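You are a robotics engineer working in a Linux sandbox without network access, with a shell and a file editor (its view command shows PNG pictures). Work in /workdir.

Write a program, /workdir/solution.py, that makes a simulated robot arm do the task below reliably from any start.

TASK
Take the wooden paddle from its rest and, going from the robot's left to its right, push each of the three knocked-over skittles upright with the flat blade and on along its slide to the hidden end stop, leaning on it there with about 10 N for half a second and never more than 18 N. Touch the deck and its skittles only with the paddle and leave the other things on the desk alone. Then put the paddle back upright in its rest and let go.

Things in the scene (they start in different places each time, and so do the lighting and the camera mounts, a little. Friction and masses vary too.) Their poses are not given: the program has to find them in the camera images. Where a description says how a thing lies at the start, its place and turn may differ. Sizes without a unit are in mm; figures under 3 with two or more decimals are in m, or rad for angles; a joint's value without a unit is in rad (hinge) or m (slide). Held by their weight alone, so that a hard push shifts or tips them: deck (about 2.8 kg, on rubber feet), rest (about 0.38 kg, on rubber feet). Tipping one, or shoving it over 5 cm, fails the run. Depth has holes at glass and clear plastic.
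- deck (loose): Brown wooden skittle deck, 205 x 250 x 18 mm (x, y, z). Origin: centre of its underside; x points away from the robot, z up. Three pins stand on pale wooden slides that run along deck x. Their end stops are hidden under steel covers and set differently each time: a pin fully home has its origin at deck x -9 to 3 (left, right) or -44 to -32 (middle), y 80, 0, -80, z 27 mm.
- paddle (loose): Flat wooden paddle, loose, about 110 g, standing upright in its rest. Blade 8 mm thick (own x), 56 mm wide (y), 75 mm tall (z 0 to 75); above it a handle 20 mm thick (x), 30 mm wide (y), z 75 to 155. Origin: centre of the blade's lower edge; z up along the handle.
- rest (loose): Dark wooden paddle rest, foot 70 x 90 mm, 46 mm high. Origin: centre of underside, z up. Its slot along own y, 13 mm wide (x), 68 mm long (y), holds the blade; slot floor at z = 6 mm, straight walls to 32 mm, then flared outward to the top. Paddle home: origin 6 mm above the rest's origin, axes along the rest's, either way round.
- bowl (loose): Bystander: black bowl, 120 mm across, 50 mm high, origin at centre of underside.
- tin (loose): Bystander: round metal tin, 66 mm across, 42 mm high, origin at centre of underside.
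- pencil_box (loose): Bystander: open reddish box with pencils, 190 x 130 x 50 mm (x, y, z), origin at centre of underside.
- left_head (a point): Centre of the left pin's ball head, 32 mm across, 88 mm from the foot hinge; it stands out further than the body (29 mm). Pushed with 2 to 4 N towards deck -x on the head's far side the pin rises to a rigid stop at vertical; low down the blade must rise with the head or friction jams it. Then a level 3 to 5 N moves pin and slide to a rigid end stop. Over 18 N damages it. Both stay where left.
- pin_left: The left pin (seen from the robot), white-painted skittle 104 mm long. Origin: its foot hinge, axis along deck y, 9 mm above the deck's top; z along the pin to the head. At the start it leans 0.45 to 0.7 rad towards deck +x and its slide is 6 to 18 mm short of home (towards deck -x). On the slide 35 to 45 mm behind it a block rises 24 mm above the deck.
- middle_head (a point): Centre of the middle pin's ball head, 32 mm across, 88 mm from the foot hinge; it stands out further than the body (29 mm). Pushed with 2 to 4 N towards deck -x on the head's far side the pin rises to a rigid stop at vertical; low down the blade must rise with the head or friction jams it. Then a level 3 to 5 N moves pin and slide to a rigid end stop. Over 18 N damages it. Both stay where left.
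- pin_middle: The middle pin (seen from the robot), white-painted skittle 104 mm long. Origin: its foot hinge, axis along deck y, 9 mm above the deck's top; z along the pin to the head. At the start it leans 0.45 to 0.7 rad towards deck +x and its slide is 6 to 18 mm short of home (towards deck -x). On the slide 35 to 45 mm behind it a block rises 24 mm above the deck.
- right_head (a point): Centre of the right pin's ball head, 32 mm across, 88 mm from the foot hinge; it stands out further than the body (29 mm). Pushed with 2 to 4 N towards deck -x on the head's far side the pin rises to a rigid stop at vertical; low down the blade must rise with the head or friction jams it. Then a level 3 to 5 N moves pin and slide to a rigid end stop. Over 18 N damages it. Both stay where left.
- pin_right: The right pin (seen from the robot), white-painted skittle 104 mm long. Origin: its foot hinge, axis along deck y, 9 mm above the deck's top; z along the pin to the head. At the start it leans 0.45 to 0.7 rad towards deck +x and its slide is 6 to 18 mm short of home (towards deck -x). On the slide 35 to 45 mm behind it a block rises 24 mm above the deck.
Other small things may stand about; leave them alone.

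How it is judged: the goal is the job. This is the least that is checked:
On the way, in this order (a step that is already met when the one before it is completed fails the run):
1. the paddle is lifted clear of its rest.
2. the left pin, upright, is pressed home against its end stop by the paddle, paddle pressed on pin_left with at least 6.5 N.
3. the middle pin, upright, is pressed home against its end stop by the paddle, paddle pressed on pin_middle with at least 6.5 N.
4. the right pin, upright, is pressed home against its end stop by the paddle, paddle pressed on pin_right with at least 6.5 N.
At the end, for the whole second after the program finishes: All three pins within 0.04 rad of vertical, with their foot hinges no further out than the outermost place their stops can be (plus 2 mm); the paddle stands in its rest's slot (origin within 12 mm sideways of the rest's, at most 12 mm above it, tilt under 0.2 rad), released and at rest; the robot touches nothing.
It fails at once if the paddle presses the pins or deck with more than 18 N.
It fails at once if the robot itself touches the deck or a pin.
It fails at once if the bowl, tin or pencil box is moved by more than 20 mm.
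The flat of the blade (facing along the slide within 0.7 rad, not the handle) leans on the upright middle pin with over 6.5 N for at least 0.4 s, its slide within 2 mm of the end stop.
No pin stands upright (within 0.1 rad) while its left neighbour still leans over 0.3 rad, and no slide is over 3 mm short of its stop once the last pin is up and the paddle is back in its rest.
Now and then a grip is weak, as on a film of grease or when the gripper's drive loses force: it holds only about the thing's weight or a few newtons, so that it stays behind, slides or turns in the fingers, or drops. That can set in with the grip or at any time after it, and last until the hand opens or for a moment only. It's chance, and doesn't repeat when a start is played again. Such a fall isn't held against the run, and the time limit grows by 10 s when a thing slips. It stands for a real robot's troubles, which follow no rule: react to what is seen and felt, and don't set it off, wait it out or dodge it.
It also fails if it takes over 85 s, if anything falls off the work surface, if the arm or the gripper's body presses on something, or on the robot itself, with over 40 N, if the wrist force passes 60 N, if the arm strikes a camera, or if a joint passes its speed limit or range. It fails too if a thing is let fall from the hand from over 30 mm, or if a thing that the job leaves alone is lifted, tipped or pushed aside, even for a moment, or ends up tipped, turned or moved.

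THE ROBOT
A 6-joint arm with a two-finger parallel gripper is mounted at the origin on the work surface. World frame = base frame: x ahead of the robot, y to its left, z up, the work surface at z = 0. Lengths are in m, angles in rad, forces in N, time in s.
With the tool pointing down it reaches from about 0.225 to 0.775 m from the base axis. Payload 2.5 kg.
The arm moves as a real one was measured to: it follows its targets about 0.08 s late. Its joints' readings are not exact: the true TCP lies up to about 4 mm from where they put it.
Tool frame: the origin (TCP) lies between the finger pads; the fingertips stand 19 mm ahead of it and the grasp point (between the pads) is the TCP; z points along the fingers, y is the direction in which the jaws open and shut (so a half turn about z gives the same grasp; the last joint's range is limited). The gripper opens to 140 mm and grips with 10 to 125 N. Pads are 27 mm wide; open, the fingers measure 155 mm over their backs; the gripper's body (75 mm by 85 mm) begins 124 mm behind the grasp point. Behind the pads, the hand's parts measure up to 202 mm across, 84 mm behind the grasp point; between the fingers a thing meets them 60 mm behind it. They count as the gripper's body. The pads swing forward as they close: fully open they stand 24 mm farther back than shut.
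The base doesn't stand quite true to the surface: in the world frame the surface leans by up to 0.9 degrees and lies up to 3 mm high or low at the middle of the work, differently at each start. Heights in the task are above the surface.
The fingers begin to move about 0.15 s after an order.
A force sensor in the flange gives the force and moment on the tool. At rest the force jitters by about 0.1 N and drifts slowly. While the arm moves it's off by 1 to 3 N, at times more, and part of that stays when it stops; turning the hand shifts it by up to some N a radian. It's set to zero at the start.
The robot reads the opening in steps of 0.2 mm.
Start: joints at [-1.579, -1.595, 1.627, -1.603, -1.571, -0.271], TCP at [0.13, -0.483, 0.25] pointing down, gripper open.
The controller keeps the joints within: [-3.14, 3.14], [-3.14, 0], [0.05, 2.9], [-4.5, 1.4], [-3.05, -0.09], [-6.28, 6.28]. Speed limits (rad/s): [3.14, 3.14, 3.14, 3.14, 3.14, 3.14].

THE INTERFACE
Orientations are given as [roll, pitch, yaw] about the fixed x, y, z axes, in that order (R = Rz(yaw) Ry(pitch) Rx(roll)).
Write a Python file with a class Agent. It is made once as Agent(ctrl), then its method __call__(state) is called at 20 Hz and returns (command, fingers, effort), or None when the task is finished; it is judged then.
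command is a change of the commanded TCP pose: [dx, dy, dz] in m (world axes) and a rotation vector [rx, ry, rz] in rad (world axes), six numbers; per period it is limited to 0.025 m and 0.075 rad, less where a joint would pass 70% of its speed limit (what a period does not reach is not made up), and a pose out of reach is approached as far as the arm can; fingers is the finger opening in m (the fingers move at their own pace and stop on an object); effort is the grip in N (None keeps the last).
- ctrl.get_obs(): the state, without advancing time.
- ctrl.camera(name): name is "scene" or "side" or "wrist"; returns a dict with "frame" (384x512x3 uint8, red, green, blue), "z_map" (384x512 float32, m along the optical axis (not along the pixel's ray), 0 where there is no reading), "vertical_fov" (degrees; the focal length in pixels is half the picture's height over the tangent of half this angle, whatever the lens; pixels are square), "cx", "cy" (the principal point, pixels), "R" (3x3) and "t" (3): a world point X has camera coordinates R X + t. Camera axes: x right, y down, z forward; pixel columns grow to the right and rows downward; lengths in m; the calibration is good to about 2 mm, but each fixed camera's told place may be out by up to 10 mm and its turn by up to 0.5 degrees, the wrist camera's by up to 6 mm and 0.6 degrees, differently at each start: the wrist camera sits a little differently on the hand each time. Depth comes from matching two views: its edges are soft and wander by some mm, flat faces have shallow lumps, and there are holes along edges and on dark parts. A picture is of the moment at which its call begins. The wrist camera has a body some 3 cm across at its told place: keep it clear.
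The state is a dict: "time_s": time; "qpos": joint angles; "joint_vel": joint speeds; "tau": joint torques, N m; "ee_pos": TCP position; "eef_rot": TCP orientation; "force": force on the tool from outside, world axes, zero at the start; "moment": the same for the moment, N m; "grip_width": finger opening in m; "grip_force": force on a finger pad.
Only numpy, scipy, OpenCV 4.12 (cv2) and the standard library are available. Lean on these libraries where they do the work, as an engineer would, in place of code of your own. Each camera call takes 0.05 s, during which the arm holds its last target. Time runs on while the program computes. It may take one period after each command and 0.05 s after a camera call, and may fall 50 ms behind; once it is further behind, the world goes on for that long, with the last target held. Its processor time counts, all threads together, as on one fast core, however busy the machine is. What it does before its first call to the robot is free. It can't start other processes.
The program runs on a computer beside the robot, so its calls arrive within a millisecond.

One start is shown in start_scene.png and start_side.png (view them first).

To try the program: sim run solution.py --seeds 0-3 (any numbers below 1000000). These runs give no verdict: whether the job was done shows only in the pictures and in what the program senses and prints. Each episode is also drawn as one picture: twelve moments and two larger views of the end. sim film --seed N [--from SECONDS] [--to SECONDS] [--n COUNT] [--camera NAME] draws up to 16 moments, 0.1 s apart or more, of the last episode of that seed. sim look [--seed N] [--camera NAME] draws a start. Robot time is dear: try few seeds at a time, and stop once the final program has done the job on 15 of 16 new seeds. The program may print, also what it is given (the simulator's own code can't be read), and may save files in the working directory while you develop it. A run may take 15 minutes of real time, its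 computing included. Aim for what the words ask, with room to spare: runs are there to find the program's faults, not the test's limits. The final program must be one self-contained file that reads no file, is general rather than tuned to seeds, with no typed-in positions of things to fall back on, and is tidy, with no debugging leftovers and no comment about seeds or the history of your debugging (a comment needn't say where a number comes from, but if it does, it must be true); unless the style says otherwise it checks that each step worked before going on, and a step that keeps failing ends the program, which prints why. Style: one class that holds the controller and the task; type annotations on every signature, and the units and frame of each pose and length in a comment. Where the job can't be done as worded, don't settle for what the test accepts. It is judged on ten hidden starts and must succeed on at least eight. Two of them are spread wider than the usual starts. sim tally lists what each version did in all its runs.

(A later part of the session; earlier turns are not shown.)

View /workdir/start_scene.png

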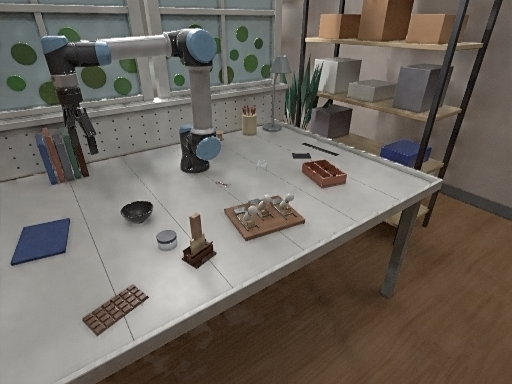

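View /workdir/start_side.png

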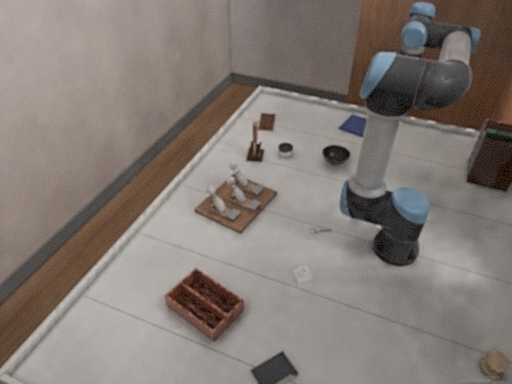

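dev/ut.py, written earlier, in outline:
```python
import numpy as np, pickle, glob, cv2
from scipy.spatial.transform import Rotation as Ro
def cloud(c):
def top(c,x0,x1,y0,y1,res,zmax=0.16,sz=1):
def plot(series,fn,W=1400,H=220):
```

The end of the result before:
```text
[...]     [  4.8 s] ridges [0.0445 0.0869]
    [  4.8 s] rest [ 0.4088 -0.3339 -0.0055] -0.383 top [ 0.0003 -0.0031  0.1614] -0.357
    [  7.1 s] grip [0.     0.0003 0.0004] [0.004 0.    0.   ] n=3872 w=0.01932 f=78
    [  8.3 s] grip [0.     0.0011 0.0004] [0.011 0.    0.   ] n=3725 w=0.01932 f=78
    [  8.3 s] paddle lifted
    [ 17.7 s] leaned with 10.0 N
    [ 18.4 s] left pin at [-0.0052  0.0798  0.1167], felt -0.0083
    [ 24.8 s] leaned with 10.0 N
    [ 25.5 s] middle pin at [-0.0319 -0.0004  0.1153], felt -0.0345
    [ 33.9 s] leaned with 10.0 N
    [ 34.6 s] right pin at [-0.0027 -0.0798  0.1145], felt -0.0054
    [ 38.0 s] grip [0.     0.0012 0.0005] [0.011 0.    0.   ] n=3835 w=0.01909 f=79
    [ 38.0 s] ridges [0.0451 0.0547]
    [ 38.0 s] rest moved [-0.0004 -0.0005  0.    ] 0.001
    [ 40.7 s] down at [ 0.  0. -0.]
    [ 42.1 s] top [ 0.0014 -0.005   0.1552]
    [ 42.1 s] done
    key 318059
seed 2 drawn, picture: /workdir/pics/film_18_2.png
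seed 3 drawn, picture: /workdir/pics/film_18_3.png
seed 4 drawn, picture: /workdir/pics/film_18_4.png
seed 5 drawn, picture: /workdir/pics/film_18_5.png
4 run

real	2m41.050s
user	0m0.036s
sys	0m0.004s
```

```bash
cd /workdir/dev; cat > pl.py <<'E'
from ut import *
import sys
S=[]
for key in sys.argv[3:]:
    d=pickle.load(open(f'../data/r_{key}.pkl','rb'));L=[s for s in d['log'] if float(sys.argv[1])<=s['time_s']<=float(sys.argv[2])];R=d['deck'][:3,:3]
    t=np.array([s['time_s'] for s in L]);g=lambda k:np.array([s[k] for s in L])
    F=g('force')@R;M=g('moment')@R
    S+=[('F deck',t,F),('M',t,M),('pos mm',t,(g('ee_pos')-d['deck'][:3,3])@R*1e3),('grip f, w',t,np.c_[g('grip_force'),g('grip_width')*1e3]),('slip mm',t,np.minimum(g('slip')*1e3,10))]
    k=(t>9)&(t<t[-1]-6)
    if k.sum()>10: print(key,np.polyfit(-M[k,1],F[k,0],1))
plot(S,'../pics/a.png',H=190)
E
python3 pl.py 0 99 312792 318059;python3 pl.py 0 99 309283 307144
```

View /workdir/pics/a.png

```text
312792 [ 2.75967211 -0.80598343]
318059 [2.79203141 1.15139817]
309283 [ 2.75242286 -0.43572579]
307144 [ 2.88189768 -0.04229026]
```

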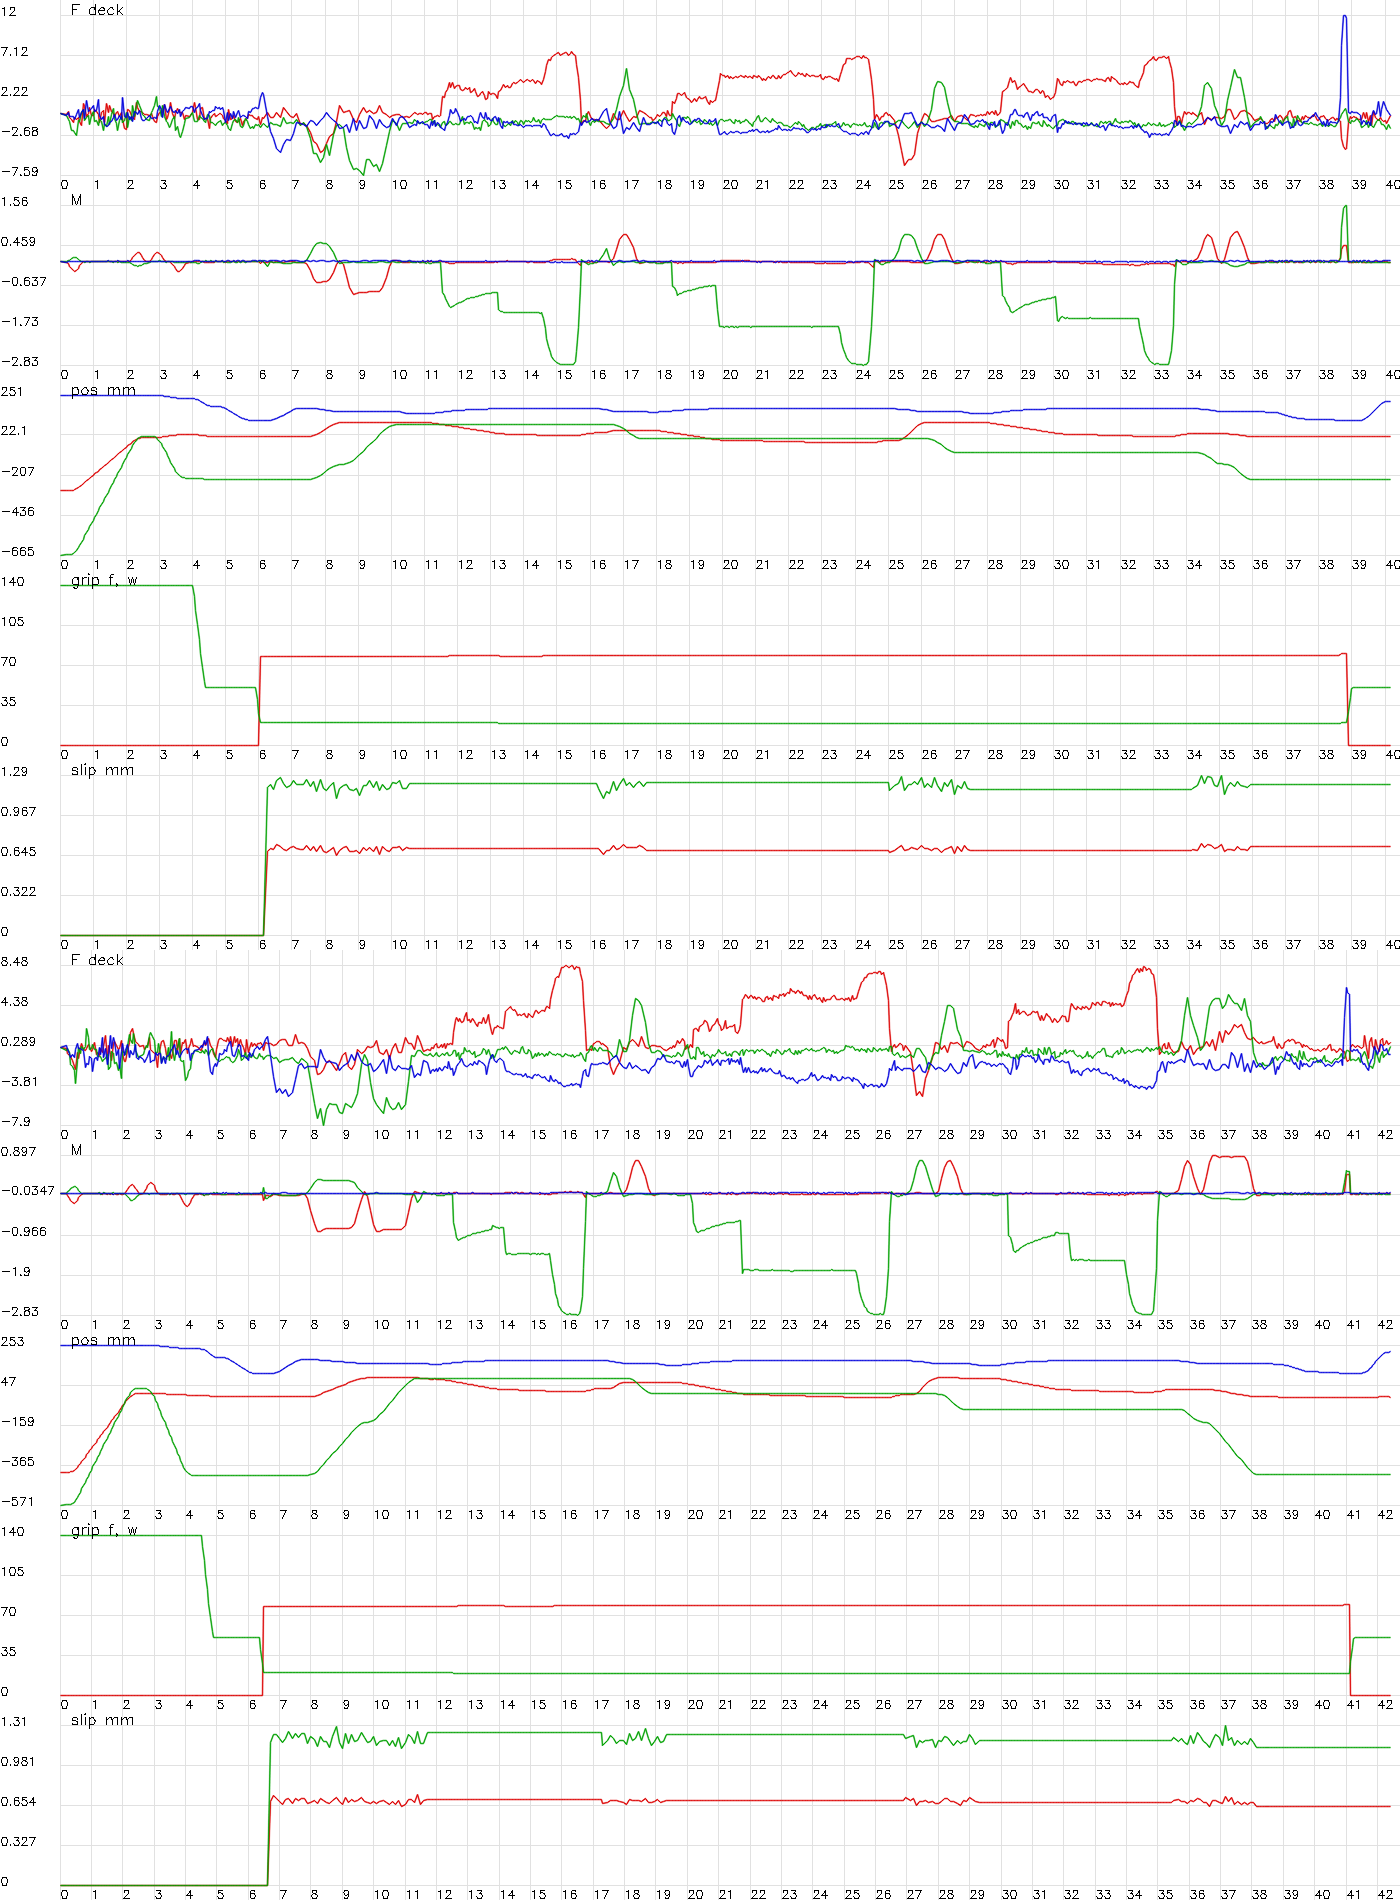

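```bash
cd /workdir/dev; cat > v5.py <<'E'
from ut import *
for key in (309283,307144,312792,318059):
    d=pickle.load(open(f'../data/r_{key}.pkl','rb'));L=d['log'];R=d['deck'][:3,:3]
    t=np.array([s['time_s'] for s in L]);g=lambda k:np.array([s[k] for s in L])
    F=g('force')@R;M=g('moment')@R
    k=-M[:,1]>2.7; ends=np.flatnonzero(k[:-1]&~k[1:])
    for e in ends:
        a=slice(e-10,e);b=slice(e+6,e+12)
        dF=F[a].mean(0)-F[b].mean(0);dM=M[a].mean(0)-M[b].mean(0)
        print(key,dF.round(2),dM.round(3),'lever',round(-dM[1]/dF[0],3),'lag mm',((g('target')-g('ee_pos'))[e-2]@R*1e3).round(2))
fs=sorted(glob.glob('../data/r_309283/*wrist*'));r=[]
for tt in(7.3,11,16.2):
    f=min(fs,key=lambda f:abs(float(f.split('/')[-1][:6])-tt));n,st,c=pickle.load(open(f,'rb'))
    m=c['z_map']>0;T=(cloud(c)[m]-st['ee_pos'])@Ro.from_euler('xyz',st['eef_rot']).as_matrix();k=np.abs(T[:,1]-.001)<.007
    r.append(np.hstack([c['frame'][...,::-1],scat(T[k],c['frame'][m][k]//2,2,0,(-.15,.2),(-.096,.096),2000)[:384]]))
cv2.imwrite('../pics/a.png',np.vstack(r))
E
python3 v5.py
```

View /workdir/pics/a.png

```text
309283 [ 7.78  0.41 -1.81] [ 0.08  -2.765 -0.032] lever 0.355 lag mm [-0.88  0.16 -0.24]
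309283 [ 7.19 -0.1  -1.04] [-0.007 -2.762 -0.023] lever 0.384 lag mm [-0.81  0.14 -0.23]
309283 [ 7.18  0.08 -1.11] [-0.05  -2.757 -0.028] lever 0.384 lag mm [-0.8   0.12 -0.26]
307144 [ 8.02 -0.66 -2.08] [ 0.033 -2.76   0.014] lever 0.344 lag mm [-0.76  0.09 -0.22]
307144 [ 7.38  0.51 -1.84] [ 0.01  -2.756  0.016] lever 0.373 lag mm [-0.75  0.05 -0.25]
307144 [ 7.86  0.27 -2.32] [ 0.    -2.763  0.02 ] lever 0.351 lag mm [-0.73  0.02 -0.22]
312792 [ 8.33  0.4  -0.65] [ 0.11  -2.765 -0.054] lever 0.332 lag mm [-0.9   0.11 -0.28]
312792 [ 7.21  0.12 -0.8 ] [ 0.09  -2.78  -0.042] lever 0.385 lag mm [-0.83  0.07 -0.3 ]
312792 [ 7.59  0.58 -0.68] [ 0.067 -2.786 -0.047] lever 0.367 lag mm [-0.87  0.04 -0.32]
318059 [ 7.5   0.05 -1.32] [ 5.40e-02 -2.79e+00 -2.00e-03] lever 0.372 lag mm [-0.92  0.16 -0.26]
318059 [ 7.33 -0.67 -1.79] [-0.019 -2.787 -0.024] lever 0.38 lag mm [-0.84  0.13 -0.24]
318059 [ 8.07 -0.25 -1.53] [-0.074 -2.78  -0.018] lever 0.344 lag mm [-0.82  0.13 -0.3 ]
```

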